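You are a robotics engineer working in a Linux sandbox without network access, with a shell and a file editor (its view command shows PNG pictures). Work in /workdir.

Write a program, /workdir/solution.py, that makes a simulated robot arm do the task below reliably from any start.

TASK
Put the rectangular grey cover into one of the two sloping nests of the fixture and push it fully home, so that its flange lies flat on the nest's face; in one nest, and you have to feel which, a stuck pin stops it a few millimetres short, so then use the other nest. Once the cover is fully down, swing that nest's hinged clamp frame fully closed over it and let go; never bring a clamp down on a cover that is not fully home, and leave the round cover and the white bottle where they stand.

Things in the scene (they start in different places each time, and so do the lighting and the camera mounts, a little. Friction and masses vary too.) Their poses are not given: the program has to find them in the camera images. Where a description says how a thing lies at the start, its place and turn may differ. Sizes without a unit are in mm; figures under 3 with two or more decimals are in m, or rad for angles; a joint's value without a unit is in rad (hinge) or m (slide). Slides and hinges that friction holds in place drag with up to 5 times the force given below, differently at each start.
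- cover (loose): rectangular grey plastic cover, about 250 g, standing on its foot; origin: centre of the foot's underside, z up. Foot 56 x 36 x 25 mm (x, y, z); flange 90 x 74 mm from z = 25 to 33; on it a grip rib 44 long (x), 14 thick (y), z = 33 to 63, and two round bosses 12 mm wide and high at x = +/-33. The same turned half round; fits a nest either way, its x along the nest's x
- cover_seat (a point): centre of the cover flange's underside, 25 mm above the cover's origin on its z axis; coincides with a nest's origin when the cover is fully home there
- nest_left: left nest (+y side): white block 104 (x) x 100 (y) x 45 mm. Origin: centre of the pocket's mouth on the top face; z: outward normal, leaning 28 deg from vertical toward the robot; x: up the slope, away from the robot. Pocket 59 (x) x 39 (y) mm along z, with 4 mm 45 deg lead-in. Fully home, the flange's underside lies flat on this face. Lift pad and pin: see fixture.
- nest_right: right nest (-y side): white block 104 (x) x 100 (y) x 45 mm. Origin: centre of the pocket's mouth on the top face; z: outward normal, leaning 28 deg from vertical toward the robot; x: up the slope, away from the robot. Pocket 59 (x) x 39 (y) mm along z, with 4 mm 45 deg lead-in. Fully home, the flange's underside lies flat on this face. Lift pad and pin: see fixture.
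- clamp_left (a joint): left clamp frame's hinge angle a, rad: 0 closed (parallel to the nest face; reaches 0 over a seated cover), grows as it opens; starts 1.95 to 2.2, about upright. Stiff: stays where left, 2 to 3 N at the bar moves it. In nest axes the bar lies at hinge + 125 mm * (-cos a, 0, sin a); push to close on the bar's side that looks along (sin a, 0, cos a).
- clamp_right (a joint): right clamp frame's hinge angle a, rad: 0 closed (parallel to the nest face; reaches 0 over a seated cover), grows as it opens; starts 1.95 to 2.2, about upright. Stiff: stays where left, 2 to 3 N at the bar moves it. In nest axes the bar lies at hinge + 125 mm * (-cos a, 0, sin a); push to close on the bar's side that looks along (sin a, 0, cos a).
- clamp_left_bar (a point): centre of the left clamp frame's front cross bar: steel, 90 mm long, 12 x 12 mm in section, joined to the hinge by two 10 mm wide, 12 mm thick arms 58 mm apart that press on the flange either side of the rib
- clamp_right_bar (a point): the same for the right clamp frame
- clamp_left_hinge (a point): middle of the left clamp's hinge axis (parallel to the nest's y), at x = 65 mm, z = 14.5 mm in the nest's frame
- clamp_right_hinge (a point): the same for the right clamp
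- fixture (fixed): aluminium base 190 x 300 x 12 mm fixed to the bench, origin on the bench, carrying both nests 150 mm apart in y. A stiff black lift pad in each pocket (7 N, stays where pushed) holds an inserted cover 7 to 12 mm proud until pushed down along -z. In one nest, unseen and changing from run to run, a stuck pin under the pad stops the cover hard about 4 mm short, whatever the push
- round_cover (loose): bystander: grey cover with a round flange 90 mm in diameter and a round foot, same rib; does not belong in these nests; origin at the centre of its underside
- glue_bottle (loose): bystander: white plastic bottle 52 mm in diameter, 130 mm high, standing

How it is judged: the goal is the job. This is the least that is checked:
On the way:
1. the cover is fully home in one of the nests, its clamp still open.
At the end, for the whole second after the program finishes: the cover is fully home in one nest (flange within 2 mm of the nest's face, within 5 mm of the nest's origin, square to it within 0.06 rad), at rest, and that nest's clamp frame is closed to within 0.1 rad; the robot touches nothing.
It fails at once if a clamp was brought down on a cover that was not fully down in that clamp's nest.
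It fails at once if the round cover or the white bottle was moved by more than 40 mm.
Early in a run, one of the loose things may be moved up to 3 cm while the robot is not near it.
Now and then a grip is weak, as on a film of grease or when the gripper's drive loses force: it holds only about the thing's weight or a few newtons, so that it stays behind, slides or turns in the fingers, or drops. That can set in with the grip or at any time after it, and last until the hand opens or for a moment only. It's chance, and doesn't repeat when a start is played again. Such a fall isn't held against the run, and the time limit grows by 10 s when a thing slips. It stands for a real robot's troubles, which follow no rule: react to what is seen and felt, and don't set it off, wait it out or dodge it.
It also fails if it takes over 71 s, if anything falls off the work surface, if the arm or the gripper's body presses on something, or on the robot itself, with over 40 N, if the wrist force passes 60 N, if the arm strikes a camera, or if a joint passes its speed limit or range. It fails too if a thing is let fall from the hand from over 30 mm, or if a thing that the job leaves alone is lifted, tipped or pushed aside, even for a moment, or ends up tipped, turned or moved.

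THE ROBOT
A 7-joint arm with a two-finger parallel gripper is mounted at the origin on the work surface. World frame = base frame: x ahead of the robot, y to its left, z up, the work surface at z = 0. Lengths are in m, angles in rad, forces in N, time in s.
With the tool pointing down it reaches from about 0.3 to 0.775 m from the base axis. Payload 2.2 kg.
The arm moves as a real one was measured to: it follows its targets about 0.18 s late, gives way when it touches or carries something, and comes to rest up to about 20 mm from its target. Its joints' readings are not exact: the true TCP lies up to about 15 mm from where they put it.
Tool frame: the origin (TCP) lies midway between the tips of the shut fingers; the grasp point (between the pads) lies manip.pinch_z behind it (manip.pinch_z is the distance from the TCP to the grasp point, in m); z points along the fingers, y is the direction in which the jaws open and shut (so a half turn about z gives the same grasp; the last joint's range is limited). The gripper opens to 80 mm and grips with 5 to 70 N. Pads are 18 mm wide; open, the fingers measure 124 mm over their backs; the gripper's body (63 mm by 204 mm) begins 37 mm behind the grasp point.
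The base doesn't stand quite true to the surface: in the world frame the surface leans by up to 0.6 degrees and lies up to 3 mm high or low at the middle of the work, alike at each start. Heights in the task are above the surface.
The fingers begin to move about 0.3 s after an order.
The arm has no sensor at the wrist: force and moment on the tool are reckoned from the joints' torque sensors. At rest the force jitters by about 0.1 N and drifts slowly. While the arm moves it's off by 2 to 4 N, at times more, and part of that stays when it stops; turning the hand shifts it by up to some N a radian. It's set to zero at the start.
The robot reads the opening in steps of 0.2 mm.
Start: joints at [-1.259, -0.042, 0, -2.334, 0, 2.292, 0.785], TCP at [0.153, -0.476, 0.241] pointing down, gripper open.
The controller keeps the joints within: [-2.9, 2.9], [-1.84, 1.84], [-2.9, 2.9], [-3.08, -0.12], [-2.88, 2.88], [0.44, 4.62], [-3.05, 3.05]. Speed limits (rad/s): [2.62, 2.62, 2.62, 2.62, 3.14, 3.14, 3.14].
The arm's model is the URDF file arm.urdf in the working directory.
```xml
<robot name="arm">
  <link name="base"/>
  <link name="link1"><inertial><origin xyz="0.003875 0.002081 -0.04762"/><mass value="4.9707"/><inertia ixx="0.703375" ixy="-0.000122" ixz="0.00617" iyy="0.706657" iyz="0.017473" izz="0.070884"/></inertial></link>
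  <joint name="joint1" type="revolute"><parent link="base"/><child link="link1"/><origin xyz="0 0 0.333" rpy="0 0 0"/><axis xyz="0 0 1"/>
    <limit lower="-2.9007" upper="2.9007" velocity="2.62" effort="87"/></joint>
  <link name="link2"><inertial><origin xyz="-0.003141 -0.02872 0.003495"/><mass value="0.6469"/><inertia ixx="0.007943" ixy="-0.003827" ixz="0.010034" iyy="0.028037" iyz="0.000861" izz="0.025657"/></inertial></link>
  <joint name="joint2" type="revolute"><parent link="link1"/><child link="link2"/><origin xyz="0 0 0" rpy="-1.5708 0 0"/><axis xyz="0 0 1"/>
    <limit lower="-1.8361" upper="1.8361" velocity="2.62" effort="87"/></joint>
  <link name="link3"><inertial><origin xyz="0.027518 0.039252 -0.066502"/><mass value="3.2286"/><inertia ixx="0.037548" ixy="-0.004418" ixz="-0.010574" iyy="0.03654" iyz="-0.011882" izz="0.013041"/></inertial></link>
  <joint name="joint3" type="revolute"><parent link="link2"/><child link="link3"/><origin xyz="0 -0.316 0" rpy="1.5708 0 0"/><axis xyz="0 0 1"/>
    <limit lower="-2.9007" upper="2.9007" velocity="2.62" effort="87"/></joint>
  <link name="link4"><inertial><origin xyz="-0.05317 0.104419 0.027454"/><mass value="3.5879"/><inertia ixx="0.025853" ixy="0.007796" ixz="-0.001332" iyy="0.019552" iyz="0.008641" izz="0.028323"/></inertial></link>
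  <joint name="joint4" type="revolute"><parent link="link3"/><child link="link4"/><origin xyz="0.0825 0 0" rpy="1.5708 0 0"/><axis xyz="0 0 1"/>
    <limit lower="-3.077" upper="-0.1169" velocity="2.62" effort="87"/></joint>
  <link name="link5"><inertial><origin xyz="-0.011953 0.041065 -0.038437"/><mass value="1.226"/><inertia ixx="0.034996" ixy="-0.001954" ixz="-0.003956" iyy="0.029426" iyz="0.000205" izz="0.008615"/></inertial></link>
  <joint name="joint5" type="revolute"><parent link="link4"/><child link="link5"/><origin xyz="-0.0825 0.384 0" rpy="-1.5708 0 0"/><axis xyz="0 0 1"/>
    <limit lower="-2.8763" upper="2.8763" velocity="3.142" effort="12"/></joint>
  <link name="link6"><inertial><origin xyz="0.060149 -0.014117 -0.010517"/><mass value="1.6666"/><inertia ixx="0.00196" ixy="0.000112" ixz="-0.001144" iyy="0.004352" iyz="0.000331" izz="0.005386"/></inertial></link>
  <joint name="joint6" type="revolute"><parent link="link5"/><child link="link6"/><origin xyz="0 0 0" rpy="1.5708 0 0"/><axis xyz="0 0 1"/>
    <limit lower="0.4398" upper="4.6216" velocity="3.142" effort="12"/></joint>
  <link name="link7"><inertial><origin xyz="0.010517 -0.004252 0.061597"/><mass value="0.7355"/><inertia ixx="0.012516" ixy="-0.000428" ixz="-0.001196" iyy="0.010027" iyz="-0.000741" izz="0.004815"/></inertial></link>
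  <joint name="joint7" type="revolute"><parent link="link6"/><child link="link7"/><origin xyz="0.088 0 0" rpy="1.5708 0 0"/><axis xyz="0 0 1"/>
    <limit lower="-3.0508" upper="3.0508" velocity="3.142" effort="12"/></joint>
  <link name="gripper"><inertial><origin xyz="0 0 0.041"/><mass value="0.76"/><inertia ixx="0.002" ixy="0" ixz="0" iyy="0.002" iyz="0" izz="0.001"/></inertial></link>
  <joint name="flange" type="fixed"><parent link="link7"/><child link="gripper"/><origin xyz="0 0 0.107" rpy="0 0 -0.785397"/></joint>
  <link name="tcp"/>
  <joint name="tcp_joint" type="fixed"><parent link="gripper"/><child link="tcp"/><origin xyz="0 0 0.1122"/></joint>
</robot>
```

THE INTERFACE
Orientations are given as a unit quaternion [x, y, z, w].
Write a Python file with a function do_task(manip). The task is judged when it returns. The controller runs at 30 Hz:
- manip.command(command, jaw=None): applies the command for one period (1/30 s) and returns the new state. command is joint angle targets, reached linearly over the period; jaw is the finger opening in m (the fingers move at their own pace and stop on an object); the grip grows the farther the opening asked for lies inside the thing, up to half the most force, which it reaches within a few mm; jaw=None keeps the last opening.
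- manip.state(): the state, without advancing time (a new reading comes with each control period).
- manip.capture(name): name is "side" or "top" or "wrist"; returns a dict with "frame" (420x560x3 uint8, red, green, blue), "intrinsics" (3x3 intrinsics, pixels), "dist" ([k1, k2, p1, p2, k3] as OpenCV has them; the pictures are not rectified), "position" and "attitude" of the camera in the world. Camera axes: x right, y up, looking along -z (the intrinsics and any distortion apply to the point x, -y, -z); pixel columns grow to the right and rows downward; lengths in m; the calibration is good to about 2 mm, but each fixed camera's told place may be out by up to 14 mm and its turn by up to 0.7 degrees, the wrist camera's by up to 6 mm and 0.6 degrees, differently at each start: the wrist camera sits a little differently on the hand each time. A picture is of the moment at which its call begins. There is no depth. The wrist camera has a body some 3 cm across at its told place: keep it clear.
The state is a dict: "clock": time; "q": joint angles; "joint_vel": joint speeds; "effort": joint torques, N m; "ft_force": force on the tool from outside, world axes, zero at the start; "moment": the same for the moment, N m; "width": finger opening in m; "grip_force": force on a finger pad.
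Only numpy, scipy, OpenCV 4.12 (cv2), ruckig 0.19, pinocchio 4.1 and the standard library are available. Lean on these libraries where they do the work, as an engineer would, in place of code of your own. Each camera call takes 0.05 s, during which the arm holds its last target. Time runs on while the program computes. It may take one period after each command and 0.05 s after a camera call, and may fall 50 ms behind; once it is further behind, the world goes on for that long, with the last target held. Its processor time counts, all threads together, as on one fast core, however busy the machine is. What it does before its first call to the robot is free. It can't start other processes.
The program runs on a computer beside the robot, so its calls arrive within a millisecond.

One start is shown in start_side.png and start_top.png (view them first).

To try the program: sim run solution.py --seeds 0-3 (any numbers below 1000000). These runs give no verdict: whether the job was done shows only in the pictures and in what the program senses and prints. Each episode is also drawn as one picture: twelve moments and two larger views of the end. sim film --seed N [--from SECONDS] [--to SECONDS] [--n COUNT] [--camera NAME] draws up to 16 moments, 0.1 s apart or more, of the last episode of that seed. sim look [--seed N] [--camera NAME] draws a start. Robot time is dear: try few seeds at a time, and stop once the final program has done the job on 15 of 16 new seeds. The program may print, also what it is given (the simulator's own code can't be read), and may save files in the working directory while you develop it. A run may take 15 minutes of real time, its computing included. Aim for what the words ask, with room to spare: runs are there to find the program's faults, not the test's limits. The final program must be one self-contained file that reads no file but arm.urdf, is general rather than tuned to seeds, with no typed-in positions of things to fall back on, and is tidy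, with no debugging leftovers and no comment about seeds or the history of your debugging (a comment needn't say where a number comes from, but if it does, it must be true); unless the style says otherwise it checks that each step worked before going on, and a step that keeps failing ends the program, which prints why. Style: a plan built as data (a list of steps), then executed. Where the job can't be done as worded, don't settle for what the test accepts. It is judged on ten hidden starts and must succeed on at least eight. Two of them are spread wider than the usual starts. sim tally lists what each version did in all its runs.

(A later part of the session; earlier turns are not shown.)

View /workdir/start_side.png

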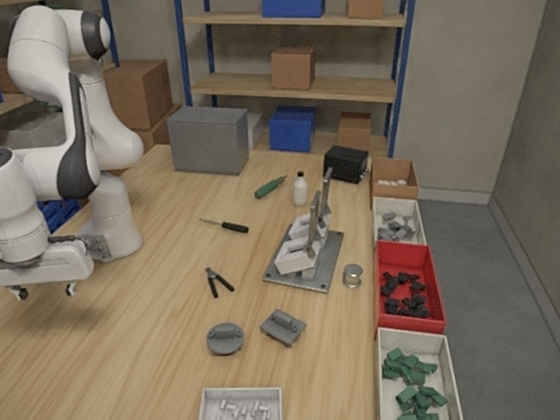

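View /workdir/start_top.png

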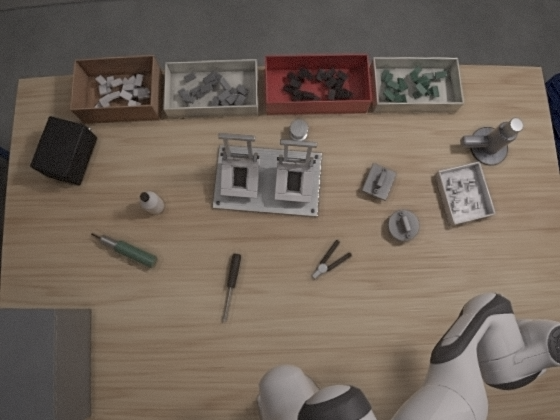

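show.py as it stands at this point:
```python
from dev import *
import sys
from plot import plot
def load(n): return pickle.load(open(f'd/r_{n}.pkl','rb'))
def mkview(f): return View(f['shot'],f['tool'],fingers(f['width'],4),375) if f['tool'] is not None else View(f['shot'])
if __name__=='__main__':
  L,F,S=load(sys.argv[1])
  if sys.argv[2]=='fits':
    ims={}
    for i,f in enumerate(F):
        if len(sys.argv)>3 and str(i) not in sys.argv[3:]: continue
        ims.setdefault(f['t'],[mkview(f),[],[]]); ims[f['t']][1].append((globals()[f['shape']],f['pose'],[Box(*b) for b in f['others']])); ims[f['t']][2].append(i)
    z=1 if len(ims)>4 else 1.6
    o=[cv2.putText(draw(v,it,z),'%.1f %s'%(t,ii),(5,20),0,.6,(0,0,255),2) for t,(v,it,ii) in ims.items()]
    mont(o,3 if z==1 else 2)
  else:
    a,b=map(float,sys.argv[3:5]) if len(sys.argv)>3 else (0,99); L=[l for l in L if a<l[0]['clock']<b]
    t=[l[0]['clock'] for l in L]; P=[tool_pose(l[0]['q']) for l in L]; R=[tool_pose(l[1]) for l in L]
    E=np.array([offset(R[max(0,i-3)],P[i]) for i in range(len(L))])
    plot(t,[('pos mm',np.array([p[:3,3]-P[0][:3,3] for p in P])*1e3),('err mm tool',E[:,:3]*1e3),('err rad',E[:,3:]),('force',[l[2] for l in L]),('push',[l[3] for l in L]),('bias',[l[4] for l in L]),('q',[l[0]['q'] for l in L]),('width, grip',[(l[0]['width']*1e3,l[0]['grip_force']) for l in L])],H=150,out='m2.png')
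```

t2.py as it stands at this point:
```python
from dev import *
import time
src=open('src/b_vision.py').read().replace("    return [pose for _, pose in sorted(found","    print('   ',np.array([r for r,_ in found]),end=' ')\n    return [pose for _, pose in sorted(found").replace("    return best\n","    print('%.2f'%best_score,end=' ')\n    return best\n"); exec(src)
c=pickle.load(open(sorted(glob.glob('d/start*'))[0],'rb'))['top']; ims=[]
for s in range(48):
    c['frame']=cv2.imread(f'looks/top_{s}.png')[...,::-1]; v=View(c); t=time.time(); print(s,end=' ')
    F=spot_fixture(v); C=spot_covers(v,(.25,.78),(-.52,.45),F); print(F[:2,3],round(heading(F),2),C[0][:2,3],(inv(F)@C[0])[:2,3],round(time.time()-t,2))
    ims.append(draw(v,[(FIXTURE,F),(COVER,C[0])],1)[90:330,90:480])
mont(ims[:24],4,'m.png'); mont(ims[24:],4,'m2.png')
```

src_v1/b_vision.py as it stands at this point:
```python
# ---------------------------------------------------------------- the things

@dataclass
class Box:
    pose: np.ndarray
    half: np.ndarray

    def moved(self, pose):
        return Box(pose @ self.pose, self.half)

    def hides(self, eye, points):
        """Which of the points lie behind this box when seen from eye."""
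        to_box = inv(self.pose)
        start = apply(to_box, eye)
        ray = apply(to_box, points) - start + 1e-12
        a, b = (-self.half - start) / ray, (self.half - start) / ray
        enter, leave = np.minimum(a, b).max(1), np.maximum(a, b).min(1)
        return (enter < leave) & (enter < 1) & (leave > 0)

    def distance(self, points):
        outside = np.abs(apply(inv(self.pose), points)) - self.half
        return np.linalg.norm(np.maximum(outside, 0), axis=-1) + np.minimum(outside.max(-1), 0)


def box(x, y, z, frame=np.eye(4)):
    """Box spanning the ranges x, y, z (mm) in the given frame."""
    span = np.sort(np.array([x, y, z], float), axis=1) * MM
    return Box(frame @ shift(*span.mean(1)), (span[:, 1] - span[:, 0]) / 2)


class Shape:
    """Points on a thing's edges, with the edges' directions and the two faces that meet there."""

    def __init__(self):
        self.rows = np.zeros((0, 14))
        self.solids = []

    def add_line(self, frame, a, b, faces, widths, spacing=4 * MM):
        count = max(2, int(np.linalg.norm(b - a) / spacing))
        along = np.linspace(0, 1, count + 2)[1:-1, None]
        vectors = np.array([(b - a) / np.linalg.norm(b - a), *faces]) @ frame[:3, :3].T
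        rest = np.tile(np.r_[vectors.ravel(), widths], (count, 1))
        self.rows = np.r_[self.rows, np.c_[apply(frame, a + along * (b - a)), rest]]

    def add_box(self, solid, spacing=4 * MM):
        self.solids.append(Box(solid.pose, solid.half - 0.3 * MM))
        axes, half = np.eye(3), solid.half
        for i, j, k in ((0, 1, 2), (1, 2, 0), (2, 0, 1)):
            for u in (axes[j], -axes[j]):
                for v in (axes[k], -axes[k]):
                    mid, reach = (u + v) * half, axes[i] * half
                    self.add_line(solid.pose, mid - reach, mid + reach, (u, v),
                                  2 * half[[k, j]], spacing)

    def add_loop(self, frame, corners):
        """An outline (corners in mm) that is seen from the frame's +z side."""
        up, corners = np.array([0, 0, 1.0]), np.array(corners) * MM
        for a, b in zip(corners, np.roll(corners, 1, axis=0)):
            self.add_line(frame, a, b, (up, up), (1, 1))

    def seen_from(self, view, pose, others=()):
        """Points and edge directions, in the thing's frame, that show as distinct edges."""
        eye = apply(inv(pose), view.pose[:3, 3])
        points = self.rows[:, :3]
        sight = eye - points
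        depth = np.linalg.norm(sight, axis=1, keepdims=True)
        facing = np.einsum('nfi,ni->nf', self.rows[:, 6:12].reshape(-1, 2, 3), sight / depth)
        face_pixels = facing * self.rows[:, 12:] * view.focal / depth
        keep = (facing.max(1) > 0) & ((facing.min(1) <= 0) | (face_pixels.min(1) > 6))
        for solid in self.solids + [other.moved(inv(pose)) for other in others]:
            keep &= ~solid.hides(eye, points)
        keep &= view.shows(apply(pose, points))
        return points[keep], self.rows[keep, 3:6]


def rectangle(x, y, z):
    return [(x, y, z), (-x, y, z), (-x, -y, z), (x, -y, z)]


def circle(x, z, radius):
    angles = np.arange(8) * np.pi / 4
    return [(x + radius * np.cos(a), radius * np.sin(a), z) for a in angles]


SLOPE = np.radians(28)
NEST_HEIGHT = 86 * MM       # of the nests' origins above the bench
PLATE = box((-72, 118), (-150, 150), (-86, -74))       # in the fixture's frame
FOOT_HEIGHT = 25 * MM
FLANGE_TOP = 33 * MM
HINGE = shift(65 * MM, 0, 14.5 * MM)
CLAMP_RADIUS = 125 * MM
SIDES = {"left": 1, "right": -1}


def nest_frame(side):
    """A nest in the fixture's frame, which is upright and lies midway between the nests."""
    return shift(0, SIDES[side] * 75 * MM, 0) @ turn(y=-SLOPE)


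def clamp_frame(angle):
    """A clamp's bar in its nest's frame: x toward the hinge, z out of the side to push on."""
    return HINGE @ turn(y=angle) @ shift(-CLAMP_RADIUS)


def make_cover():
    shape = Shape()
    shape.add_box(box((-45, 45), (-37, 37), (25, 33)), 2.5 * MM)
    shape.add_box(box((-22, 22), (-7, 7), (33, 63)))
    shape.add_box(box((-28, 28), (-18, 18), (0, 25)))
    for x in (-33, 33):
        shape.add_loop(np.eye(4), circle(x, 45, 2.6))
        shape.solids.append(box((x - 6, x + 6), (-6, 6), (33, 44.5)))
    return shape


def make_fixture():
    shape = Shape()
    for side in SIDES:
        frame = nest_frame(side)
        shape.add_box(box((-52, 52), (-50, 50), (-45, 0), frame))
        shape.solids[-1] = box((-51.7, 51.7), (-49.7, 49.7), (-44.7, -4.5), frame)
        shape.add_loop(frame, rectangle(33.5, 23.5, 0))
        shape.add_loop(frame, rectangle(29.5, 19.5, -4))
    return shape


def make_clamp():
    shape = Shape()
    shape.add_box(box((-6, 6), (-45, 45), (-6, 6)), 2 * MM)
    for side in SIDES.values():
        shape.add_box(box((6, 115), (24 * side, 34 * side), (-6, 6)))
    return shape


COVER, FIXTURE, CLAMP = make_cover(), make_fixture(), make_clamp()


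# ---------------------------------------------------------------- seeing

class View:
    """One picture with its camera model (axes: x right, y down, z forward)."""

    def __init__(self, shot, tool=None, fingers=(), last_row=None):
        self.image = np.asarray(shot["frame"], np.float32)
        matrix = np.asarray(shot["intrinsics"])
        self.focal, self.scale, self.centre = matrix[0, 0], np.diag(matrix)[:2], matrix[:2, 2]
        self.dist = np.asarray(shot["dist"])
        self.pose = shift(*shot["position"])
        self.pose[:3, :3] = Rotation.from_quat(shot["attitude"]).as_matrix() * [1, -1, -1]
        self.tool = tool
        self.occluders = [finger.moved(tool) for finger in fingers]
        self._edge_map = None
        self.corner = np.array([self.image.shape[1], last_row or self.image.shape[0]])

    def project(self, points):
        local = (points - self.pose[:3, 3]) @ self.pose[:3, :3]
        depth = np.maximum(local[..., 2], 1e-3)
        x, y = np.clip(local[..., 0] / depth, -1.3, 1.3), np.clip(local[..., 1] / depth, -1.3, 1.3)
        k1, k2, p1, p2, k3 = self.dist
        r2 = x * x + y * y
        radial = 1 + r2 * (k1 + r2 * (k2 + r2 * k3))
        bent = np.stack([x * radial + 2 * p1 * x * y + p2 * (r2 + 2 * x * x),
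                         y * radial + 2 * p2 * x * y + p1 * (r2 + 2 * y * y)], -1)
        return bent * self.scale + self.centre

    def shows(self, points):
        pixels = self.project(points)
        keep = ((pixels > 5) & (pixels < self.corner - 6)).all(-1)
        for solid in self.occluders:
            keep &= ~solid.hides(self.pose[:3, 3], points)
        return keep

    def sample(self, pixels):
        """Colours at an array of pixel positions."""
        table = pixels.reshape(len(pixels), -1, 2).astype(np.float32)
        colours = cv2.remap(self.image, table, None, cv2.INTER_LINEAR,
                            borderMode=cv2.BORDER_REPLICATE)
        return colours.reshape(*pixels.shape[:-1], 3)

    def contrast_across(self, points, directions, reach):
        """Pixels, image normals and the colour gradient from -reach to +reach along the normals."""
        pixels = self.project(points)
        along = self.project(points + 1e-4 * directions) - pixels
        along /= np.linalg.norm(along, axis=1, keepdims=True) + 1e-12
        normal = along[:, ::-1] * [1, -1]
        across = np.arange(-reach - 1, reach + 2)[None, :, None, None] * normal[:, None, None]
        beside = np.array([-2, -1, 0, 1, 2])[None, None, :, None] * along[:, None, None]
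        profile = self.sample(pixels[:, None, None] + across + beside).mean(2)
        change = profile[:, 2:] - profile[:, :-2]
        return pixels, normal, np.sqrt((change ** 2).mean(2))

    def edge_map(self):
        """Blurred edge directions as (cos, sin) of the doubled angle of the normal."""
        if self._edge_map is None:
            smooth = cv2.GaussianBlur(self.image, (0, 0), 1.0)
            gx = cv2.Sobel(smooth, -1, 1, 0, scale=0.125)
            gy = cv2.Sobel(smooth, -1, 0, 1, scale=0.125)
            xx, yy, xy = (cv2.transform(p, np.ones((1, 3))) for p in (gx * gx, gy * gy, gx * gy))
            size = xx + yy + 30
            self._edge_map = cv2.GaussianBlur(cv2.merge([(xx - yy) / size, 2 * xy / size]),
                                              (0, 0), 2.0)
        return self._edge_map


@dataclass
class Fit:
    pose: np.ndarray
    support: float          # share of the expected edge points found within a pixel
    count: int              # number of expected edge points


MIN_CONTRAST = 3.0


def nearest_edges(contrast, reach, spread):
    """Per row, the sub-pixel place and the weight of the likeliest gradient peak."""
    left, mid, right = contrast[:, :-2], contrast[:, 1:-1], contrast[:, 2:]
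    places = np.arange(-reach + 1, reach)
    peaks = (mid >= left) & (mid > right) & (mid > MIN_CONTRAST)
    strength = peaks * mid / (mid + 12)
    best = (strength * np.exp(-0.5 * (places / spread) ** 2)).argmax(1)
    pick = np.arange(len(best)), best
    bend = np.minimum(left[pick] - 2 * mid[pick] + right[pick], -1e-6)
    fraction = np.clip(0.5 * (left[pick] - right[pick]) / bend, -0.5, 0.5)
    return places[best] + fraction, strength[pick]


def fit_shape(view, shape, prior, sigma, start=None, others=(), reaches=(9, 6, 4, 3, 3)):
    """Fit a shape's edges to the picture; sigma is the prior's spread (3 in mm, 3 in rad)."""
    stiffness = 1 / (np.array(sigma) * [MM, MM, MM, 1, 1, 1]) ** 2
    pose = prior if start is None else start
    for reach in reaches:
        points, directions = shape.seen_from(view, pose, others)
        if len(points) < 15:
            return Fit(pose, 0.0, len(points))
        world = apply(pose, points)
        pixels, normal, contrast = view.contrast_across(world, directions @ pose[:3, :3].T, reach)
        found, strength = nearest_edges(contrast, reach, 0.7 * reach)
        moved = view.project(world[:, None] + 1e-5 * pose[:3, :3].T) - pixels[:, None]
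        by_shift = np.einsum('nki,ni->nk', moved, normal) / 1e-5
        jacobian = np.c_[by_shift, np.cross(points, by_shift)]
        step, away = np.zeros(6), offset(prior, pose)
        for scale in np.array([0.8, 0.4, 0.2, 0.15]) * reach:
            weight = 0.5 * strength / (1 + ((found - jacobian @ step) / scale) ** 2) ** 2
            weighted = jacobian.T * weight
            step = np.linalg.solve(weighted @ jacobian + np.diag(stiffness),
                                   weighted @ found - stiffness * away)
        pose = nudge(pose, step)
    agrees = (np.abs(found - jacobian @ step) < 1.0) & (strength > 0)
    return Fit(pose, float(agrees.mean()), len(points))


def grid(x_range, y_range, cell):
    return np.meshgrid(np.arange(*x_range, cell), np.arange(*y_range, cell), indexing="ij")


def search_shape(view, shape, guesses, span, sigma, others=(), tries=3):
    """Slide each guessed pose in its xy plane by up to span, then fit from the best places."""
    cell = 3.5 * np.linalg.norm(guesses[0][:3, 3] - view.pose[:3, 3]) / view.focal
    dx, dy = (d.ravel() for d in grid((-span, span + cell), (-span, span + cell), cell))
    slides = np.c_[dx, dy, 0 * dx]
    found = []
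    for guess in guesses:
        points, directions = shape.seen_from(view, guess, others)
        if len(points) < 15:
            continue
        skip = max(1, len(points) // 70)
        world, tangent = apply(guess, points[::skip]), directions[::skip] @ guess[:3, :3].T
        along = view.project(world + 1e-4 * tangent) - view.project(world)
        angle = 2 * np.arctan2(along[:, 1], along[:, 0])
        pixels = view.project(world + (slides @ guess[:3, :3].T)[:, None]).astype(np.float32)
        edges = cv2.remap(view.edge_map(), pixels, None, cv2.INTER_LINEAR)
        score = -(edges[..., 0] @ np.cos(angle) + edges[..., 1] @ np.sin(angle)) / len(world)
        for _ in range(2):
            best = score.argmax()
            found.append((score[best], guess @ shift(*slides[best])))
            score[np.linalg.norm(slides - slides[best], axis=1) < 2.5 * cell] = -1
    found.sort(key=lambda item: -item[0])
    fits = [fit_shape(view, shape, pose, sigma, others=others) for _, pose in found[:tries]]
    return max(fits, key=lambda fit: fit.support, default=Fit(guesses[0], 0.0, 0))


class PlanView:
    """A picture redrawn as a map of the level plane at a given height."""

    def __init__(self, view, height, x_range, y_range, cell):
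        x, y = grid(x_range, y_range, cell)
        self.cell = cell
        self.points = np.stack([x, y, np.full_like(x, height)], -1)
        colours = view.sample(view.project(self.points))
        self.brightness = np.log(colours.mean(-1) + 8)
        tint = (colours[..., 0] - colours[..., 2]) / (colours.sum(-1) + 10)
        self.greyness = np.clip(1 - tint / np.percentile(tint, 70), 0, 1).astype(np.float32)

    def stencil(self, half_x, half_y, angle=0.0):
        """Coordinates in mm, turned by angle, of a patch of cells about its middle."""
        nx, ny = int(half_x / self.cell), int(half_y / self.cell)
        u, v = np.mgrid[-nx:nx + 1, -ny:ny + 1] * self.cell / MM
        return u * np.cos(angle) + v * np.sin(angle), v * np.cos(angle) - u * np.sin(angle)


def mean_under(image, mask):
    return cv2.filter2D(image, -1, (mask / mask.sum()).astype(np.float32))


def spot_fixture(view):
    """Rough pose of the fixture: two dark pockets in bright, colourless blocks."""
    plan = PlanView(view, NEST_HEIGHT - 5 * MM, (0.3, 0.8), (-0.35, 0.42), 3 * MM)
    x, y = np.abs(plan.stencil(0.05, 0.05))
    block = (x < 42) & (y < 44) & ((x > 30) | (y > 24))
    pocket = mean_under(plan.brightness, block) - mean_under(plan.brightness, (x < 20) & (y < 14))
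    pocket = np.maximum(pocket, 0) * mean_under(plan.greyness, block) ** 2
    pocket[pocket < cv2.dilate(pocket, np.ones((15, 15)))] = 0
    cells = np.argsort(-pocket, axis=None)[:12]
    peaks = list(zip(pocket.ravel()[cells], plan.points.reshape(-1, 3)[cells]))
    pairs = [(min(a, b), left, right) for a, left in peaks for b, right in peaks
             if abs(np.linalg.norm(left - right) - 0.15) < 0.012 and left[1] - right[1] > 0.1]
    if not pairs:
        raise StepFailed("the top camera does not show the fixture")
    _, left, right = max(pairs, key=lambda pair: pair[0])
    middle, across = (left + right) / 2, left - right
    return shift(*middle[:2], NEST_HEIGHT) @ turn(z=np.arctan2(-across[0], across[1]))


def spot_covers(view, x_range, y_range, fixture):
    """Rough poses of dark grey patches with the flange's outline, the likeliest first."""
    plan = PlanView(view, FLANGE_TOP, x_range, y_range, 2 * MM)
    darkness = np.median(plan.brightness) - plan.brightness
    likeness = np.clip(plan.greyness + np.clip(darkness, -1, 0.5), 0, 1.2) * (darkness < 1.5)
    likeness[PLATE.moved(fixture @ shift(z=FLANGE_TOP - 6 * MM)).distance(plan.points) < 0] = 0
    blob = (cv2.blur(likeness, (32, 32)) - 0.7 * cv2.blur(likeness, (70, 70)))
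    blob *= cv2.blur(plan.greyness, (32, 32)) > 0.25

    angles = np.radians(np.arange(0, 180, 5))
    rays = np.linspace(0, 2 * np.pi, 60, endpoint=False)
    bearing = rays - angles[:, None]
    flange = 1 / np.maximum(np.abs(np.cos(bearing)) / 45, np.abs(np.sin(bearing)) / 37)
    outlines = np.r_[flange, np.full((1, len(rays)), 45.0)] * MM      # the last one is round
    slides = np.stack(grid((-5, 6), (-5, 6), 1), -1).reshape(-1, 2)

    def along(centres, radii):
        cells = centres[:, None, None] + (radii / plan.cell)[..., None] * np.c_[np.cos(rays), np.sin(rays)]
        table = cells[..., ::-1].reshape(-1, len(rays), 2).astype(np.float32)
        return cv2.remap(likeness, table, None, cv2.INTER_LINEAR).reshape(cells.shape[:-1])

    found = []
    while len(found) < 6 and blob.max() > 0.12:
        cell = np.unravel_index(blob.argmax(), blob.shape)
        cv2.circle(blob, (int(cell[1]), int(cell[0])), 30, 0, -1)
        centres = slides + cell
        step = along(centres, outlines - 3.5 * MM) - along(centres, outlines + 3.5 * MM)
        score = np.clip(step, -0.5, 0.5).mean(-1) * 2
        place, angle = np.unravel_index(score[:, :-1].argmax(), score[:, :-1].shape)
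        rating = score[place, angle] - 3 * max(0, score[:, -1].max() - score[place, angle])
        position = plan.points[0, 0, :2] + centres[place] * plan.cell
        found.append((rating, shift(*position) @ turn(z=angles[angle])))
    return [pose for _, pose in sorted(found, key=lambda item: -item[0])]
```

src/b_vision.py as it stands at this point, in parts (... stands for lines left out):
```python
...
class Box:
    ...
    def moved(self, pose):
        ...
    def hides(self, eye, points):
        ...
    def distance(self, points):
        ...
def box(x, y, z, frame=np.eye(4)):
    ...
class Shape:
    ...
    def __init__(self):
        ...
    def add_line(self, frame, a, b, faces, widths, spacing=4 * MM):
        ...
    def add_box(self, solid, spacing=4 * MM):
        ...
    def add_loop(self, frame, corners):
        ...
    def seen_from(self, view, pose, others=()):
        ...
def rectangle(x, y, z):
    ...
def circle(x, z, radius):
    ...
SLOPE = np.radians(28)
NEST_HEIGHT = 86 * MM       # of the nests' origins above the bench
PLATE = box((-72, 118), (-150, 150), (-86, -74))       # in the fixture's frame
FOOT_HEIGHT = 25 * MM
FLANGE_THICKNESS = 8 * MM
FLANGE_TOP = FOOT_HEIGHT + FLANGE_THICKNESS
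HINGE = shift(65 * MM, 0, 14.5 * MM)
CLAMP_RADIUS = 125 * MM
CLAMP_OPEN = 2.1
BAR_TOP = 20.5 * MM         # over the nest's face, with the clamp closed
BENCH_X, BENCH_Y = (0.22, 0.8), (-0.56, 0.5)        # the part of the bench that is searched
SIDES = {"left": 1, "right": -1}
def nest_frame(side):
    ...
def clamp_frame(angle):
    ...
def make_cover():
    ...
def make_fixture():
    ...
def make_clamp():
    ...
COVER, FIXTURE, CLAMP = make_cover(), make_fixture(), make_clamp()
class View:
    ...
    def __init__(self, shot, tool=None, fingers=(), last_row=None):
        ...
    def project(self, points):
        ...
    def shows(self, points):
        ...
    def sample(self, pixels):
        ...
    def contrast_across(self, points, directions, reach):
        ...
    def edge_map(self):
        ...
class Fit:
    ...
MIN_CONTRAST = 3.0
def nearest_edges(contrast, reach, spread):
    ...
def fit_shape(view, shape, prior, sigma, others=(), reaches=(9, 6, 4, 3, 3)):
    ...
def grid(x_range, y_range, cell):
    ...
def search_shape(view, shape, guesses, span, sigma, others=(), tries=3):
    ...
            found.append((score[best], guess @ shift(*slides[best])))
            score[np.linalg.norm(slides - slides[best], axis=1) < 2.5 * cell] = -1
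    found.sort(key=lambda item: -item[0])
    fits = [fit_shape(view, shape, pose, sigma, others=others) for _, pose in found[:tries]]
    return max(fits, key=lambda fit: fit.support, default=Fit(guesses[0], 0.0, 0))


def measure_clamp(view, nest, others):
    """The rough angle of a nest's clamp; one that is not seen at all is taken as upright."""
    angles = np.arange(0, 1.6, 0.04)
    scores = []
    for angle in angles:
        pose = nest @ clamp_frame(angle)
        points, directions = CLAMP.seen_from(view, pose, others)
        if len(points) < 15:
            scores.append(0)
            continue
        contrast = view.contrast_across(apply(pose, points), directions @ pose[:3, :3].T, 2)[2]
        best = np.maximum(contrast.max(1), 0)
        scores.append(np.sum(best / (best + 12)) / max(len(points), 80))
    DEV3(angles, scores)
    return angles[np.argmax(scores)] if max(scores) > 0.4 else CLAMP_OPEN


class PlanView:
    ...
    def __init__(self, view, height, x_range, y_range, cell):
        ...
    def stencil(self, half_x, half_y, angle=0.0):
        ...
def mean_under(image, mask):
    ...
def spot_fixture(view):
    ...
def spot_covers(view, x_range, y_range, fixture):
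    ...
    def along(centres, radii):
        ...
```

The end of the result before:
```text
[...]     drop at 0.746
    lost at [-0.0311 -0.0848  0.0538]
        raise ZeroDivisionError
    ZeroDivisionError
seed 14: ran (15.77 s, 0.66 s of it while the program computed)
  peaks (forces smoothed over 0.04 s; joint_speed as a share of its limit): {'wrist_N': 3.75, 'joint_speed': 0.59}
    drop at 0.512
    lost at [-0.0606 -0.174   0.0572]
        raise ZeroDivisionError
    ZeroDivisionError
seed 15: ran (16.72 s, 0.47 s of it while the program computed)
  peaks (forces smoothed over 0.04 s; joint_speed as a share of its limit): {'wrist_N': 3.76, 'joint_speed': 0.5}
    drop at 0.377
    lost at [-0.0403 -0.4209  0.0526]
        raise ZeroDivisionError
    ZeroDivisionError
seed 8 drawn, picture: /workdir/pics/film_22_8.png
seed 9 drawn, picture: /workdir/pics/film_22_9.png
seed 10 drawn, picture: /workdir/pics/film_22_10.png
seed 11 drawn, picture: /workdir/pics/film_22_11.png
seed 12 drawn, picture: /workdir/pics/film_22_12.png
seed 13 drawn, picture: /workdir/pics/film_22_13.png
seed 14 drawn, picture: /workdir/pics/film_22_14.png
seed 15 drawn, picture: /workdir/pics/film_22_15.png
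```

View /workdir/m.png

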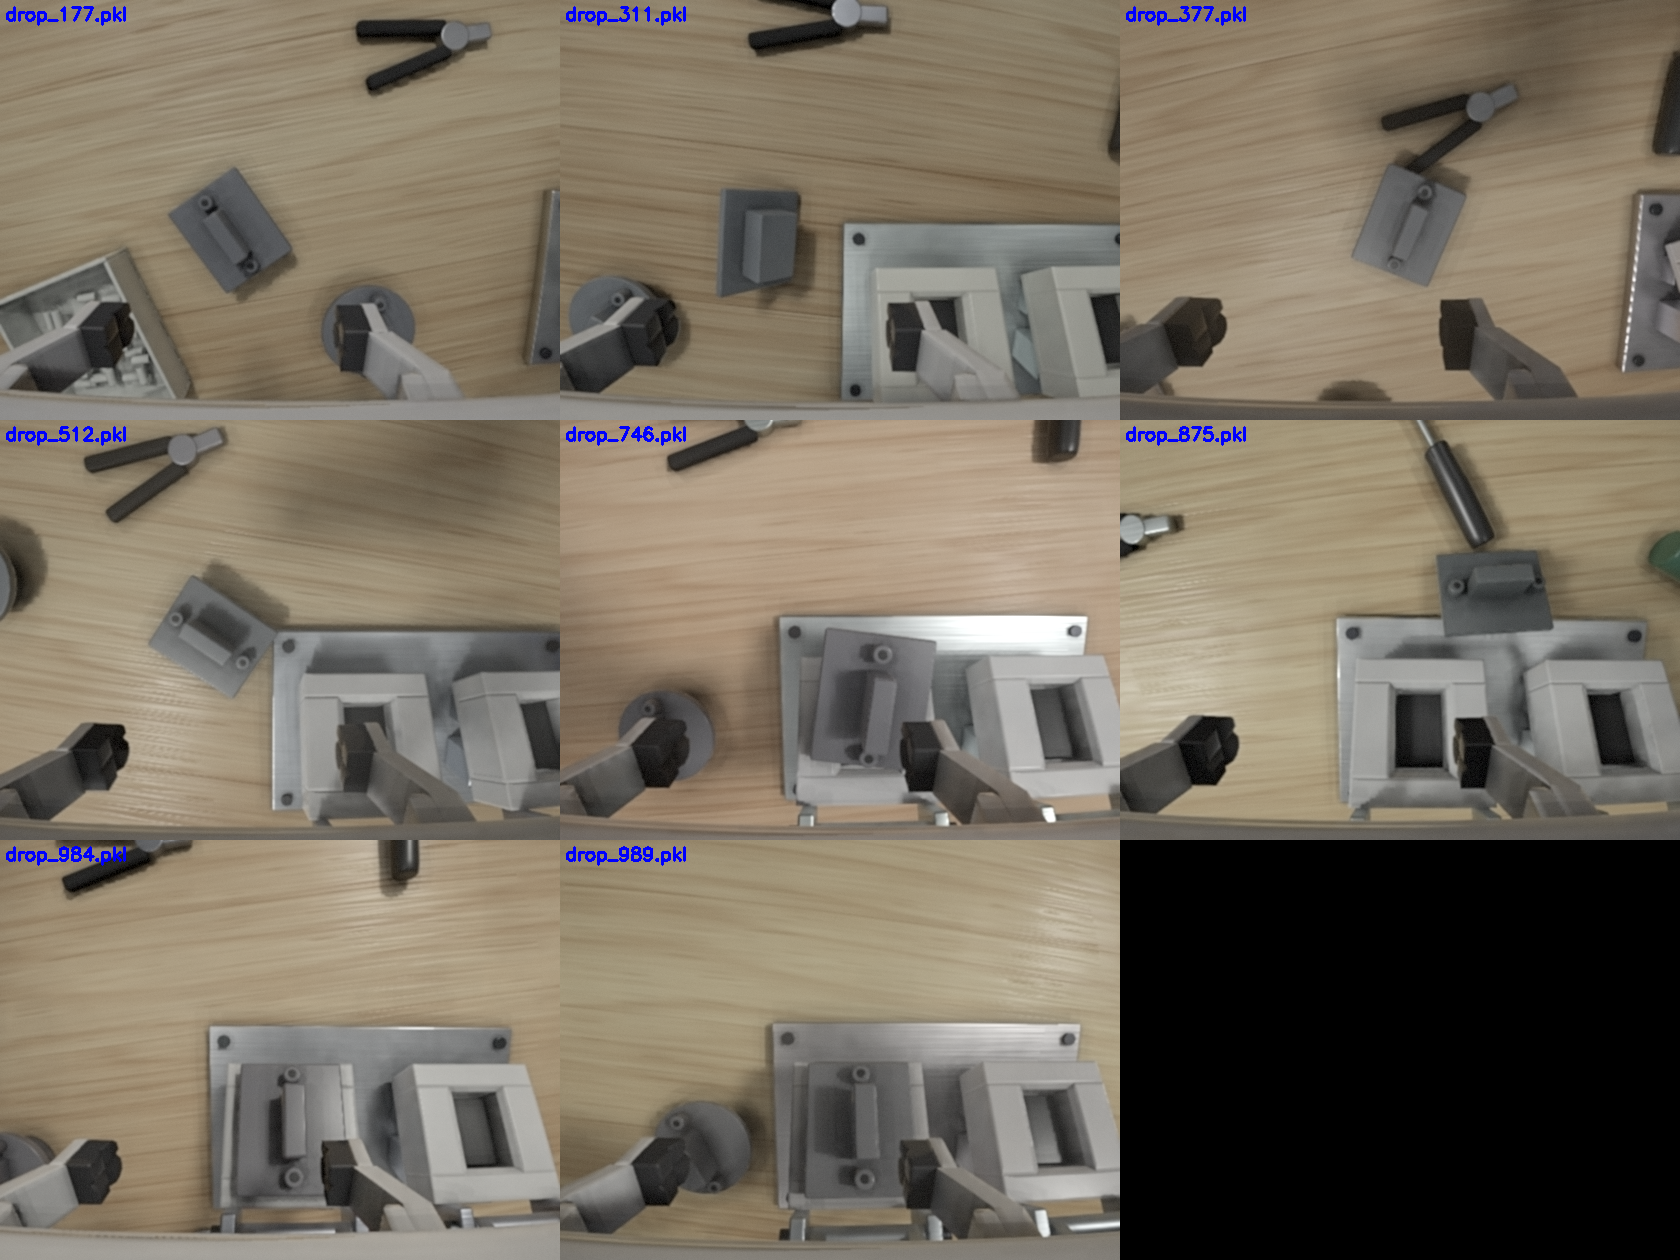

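```bash
cd /workdir; python - <<'E'
s=open('src/b_vision.py').read()
def rep(a,b):
    global s
    assert s.count(a)>=1,a
    s=s.replace(a,b)
rep('''    count: int              # number of expected edge points
''','''    clarity: float          # the same, counting strong edges only
''')
rep("return Fit(pose, 0.0, len(points))","return Fit(pose, 0.0, 0.0)")
rep("Fit(guesses[0], 0.0, 0))","Fit(guesses[0], 0.0, 0.0))")
rep("return Fit(pose, float(agrees.mean()), len(points))","return Fit(pose, agrees.mean(), (agrees & (strength > 0.45)).mean())")
rep('''    def shows(self, points):''','''    def ray(self, pixel):
        matrix = np.r_[np.c_[np.diag(self.scale), self.centre], [[0, 0, 1]]]
        x, y = cv2.undistortPoints(np.array([[pixel]], float), matrix, self.dist).ravel()
        return self.pose[:3, :3] @ (x, y, 1)

    def shows(self, points):''')
rep('''        return self._edge_map
''','''        return self._edge_map

    def edge_score(self, points, directions):
        """For each row of edge points, how well the picture's edges run along them."""
        pixels = self.project(points)
        along = self.project(points[:len(directions)] + 1e-4 * directions) - pixels[:len(directions)]
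        angle = 2 * np.arctan2(along[..., 1], along[..., 0])
        edges = cv2.remap(self.edge_map(), pixels.astype(np.float32), None, cv2.INTER_LINEAR)
        return -(edges[..., 0] * np.cos(angle) + edges[..., 1] * np.sin(angle)).mean(-1)
''')
i=s.index("        along = view.project(world + 1e-4 * tangent)"); j=s.index("        for _ in range(2):\n            best = score.argmax()")
s=s[:i]+"        score = view.edge_score(world + (slides @ guess[:3, :3].T)[:, None], tangent[None])\n"+s[j:]
rep('''def measure_clamp(''','''def dark_spots(view, count):
    """Pixels of the most distinct small, round, dark spots."""
    level = cv2.GaussianBlur(np.log(view.image.mean(2) + 8), (0, 0), 2.3)
    xx, yy, xy = (cv2.Sobel(level, -1, *order) for order in ((2, 0), (0, 2), (1, 1)))
    score = xx + yy - np.hypot(xx - yy, 2 * xy)
    score[(score < cv2.dilate(score, np.ones((15, 15)))) | (level < np.log(30))] = 0
    rows, columns = np.unravel_index(np.argsort(-score, axis=None)[:4 * count], score.shape)
    spots = [pixel for pixel in zip(columns, rows)
             if view.shows(view.pose[:3, 3] + 0.2 * view.ray(pixel)[None])[0]]
    return spots[:count]


def search_fallen_cover(view, bench_height):
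    """Find the cover lying rib up at any slant, by hanging poses on the holes in its bosses."""
    outline = Shape()
    outline.add_loop(np.eye(4), rectangle(45, 37, 33), 12 * MM)
    outline.add_loop(np.eye(4), rectangle(22, 7, 63), 12 * MM)
    points, directions = outline.rows[:, :3] - BOSS_HOLE, outline.rows[:, 3:6]
    slants = [(0, 0, 0)] + [(size * np.cos(way), size * np.sin(way), 0)
                            for size in (0.3, 0.55) for way in np.arange(8) * np.pi / 4]
    turns = np.array([(turn(*slant) @ turn(z=yaw))[:3, :3]
                      for slant in slants for yaw in np.radians(np.arange(0, 360, 10))])
    points, directions = (p @ turns.transpose(0, 2, 1) for p in (points, directions))
    found = []
    for pixel in dark_spots(view, 8):
        eye, ray = view.pose[:3, 3], view.ray(pixel)
        for height in bench_height + np.arange(45, 145, 14) * MM:
            hole = eye + ray * (height - eye[2]) / ray[2]
            score = view.edge_score(hole + points, directions)
            for best in np.argsort(-score)[:2]:
                pose = shift(*(hole - turns[best] @ BOSS_HOLE))
                pose[:3, :3] = turns[best]
                found.append((score[best], pose))
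    found.sort(key=lambda item: -item[0])
    fits = [fit_shape(view, COVER, pose, (15, 15, 15, 0.2, 0.2, 0.2), reaches=(9, 9, 6, 4, 3, 3))
            for _, pose in found[:12]]
    return max(fits, key=lambda fit: fit.clarity, default=Fit(np.eye(4), 0.0, 0.0))


def measure_clamp(''')
rep("def add_loop(self, frame, corners):","def add_loop(self, frame, corners, spacing=4 * MM):")
rep("(up, up), (1, 1))","(up, up), (1, 1), spacing)")
rep("HINGE = shift","BOSS_HOLE = np.array([33, 0, 45]) * MM\nHINGE = shift")
open('src/b_vision.py','w').write(s)
E
sed -i 's/f.count/round(f.clarity,2)/; s/fit.count/round(fit.clarity,2)/' devtail.py
cat > t4.py <<'E'
from show import *
import time
o=[]
for p in sorted(glob.glob('d/drop_*')):
    S,F,T=pickle.load(open(p,'rb')); _,shot,tool,w=S[0]; v=View(shot,tool,fingers(w,4),375); t=time.time()
    f=search_fallen_cover(v,F[2,3]-NEST_HEIGHT); print(p,round(f.support,2),round(f.clarity,2),f.pose[:3,3],f.pose[:3,2],time.time()-t)
    im=draw(v,[(COVER,f.pose)],1)
    for u in dark_spots(v,8): cv2.circle(im,(int(u[0]),int(u[1])),8,(0,255,0))
    o.append(im)
mont(o,3)
# true and false clarity in the first looks at the cover
for p in sorted(glob.glob('d/r_*')):
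    L,F,S=pickle.load(open(p,'rb'))
    for f in [f for f in F if f['shape']=='COVER'][:1]:
        v=mkview(f); g=fit_shape(v,COVER,f['pose'],f['sigma']); x,y=g.pose[:2,3]
        sp=spot_covers(v,(x-.2,x+.2),(y-.2,y+.2),F[0]['pose']); bad=[]
        for s in sp:
            if np.linalg.norm(s[:2,3]-(x,y))>.05:
                h=search_shape(v,COVER,[shift(z=g.pose[2,3])@s@turn(z=a) for a in np.arange(0,3.1,.26)],.012,f['sigma'],tries=4); bad.append('%.2f/%.2f(%d)'%(h.support,h.clarity,len(COVER.seen_from(v,h.pose)[0])))
        print(p,'%.2f/%.2f'%(g.support,g.clarity),'z %.1f'%((g.pose[2,3]-F[0]['pose'][2,3])*1e3),bad)
E
python t4.py
```

View /workdir/m.png

```text
d/drop_177.pkl 0.89 0.71 [ 0.468 -0.374  0.004] [-0.011  0.012  1.   ] 0.5342862606048584
d/drop_311.pkl 0.41 0.31 [0.535 0.054 0.087] [ 0.025 -0.324  0.946] 0.500502347946167
d/drop_377.pkl 0.87 0.64 [ 0.409 -0.178  0.01 ] [ 0.017 -0.03   0.999] 0.5312397480010986
d/drop_512.pkl 0.82 0.65 [0.489 0.058 0.122] [-0.475  0.036  0.879] 0.5180668830871582
d/drop_746.pkl 0.53 0.5 [0.652 0.146 0.002] [-0.454 -0.049  0.89 ] 0.5250177383422852
d/drop_875.pkl 0.84 0.71 [0.425 0.198 0.01 ] [-0.412  0.034  0.91 ] 0.5124282836914062
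d/drop_984.pkl 0.66 0.54 [ 0.619 -0.045  0.084] [-0.486  0.077  0.871] 0.5259597301483154
d/drop_989.pkl 0.52 0.51 [0.596 0.046 0.02 ] [ 0.364 -0.33   0.871] 0.5237326622009277
d/r_0db9b.pkl 0.83/0.69 z -88.9 ['0.35/0.22(207)', '0.37/0.14(219)', '0.28/0.00(18)', '0.43/0.43(65)', '0.50/0.13(38)']
d/r_194ec.pkl 0.65/0.34 z -84.9 ['0.71/0.54(25)', '0.00/0.00(6)', '0.47/0.39(182)', '0.00/0.00(0)', '0.00/0.00(0)']
d/r_1d8fc.pkl 0.62/0.49 z -89.2 ['0.21/0.05(19)', '0.43/0.22(76)', '0.00/0.00(0)', '0.00/0.00(0)', '0.35/0.18(147)']
d/r_2004c.pkl 0.73/0.57 z -85.1 ['0.00/0.00(10)', '0.00/0.00(0)', '0.70/0.00(43)', '0.00/0.00(0)', '0.00/0.00(0)']
d/r_27641.pkl 0.77/0.54 z -87.3 ['0.41/0.36(217)', '0.32/0.23(167)', '0.00/0.00(0)', '0.00/0.00(0)', '0.00/0.00(0)']
d/r_300a5.pkl 0.77/0.58 z -86.7 ['0.77/0.70(30)', '0.00/0.00(0)', '0.00/0.00(0)', '0.00/0.00(0)', '0.42/0.25(188)']
d/r_34d8a.pkl 0.75/0.54 z -85.4 ['0.46/0.33(120)', '0.73/0.68(22)', '0.37/0.21(155)', '0.00/0.00(0)', '0.32/0.13(188)']
d/r_39e27.pkl 0.72/0.33 z -88.8 ['0.38/0.23(196)', '0.55/0.44(220)', '0.37/0.14(40)', '0.19/0.00(43)', '0.50/0.36(149)']
d/r_74941.pkl 0.79/0.49 z -86.8 ['0.69/0.38(44)', '0.39/0.31(213)', '0.58/0.33(73)', '0.37/0.15(27)', '0.33/0.09(138)']
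d/r_8c91d.pkl 0.73/0.51 z -88.1 ['0.37/0.12(86)', '0.00/0.00(0)', '0.47/0.26(68)', '0.25/0.17(64)', '0.00/0.00(0)']
d/r_b8099.pkl 0.80/0.61 z -89.5 ['0.42/0.35(137)', '0.36/0.26(179)', '0.26/0.00(19)', '0.00/0.00(13)', '0.26/0.07(136)']
d/r_c9113.pkl 0.77/0.52 z -86.5 ['0.00/0.00(0)', '0.00/0.00(0)', '0.18/0.00(17)', '0.00/0.00(0)', '0.33/0.10(224)']
d/r_ccffe.pkl 0.80/0.75 z -95.1 ['0.62/0.40(45)', '0.00/0.00(0)', '0.00/0.00(0)', '0.00/0.00(0)', '0.37/0.19(221)']
d/r_d3140.pkl 0.70/0.46 z -89.8 ['0.43/0.25(221)', '0.68/0.00(31)', '0.00/0.00(0)', '0.32/0.09(91)', '0.00/0.00(0)']
d/r_e9819.pkl 0.76/0.58 z -91.2 ['0.36/0.31(204)', '0.00/0.00(0)', '0.34/0.24(221)', '0.63/0.37(19)', '0.29/0.06(17)']
d/r_fb8c3.pkl 0.73/0.61 z -86.7 ['0.00/0.00(0)', '0.00/0.00(0)', '0.00/0.00(0)', '0.00/0.00(0)', '0.70/0.70(30)']
```

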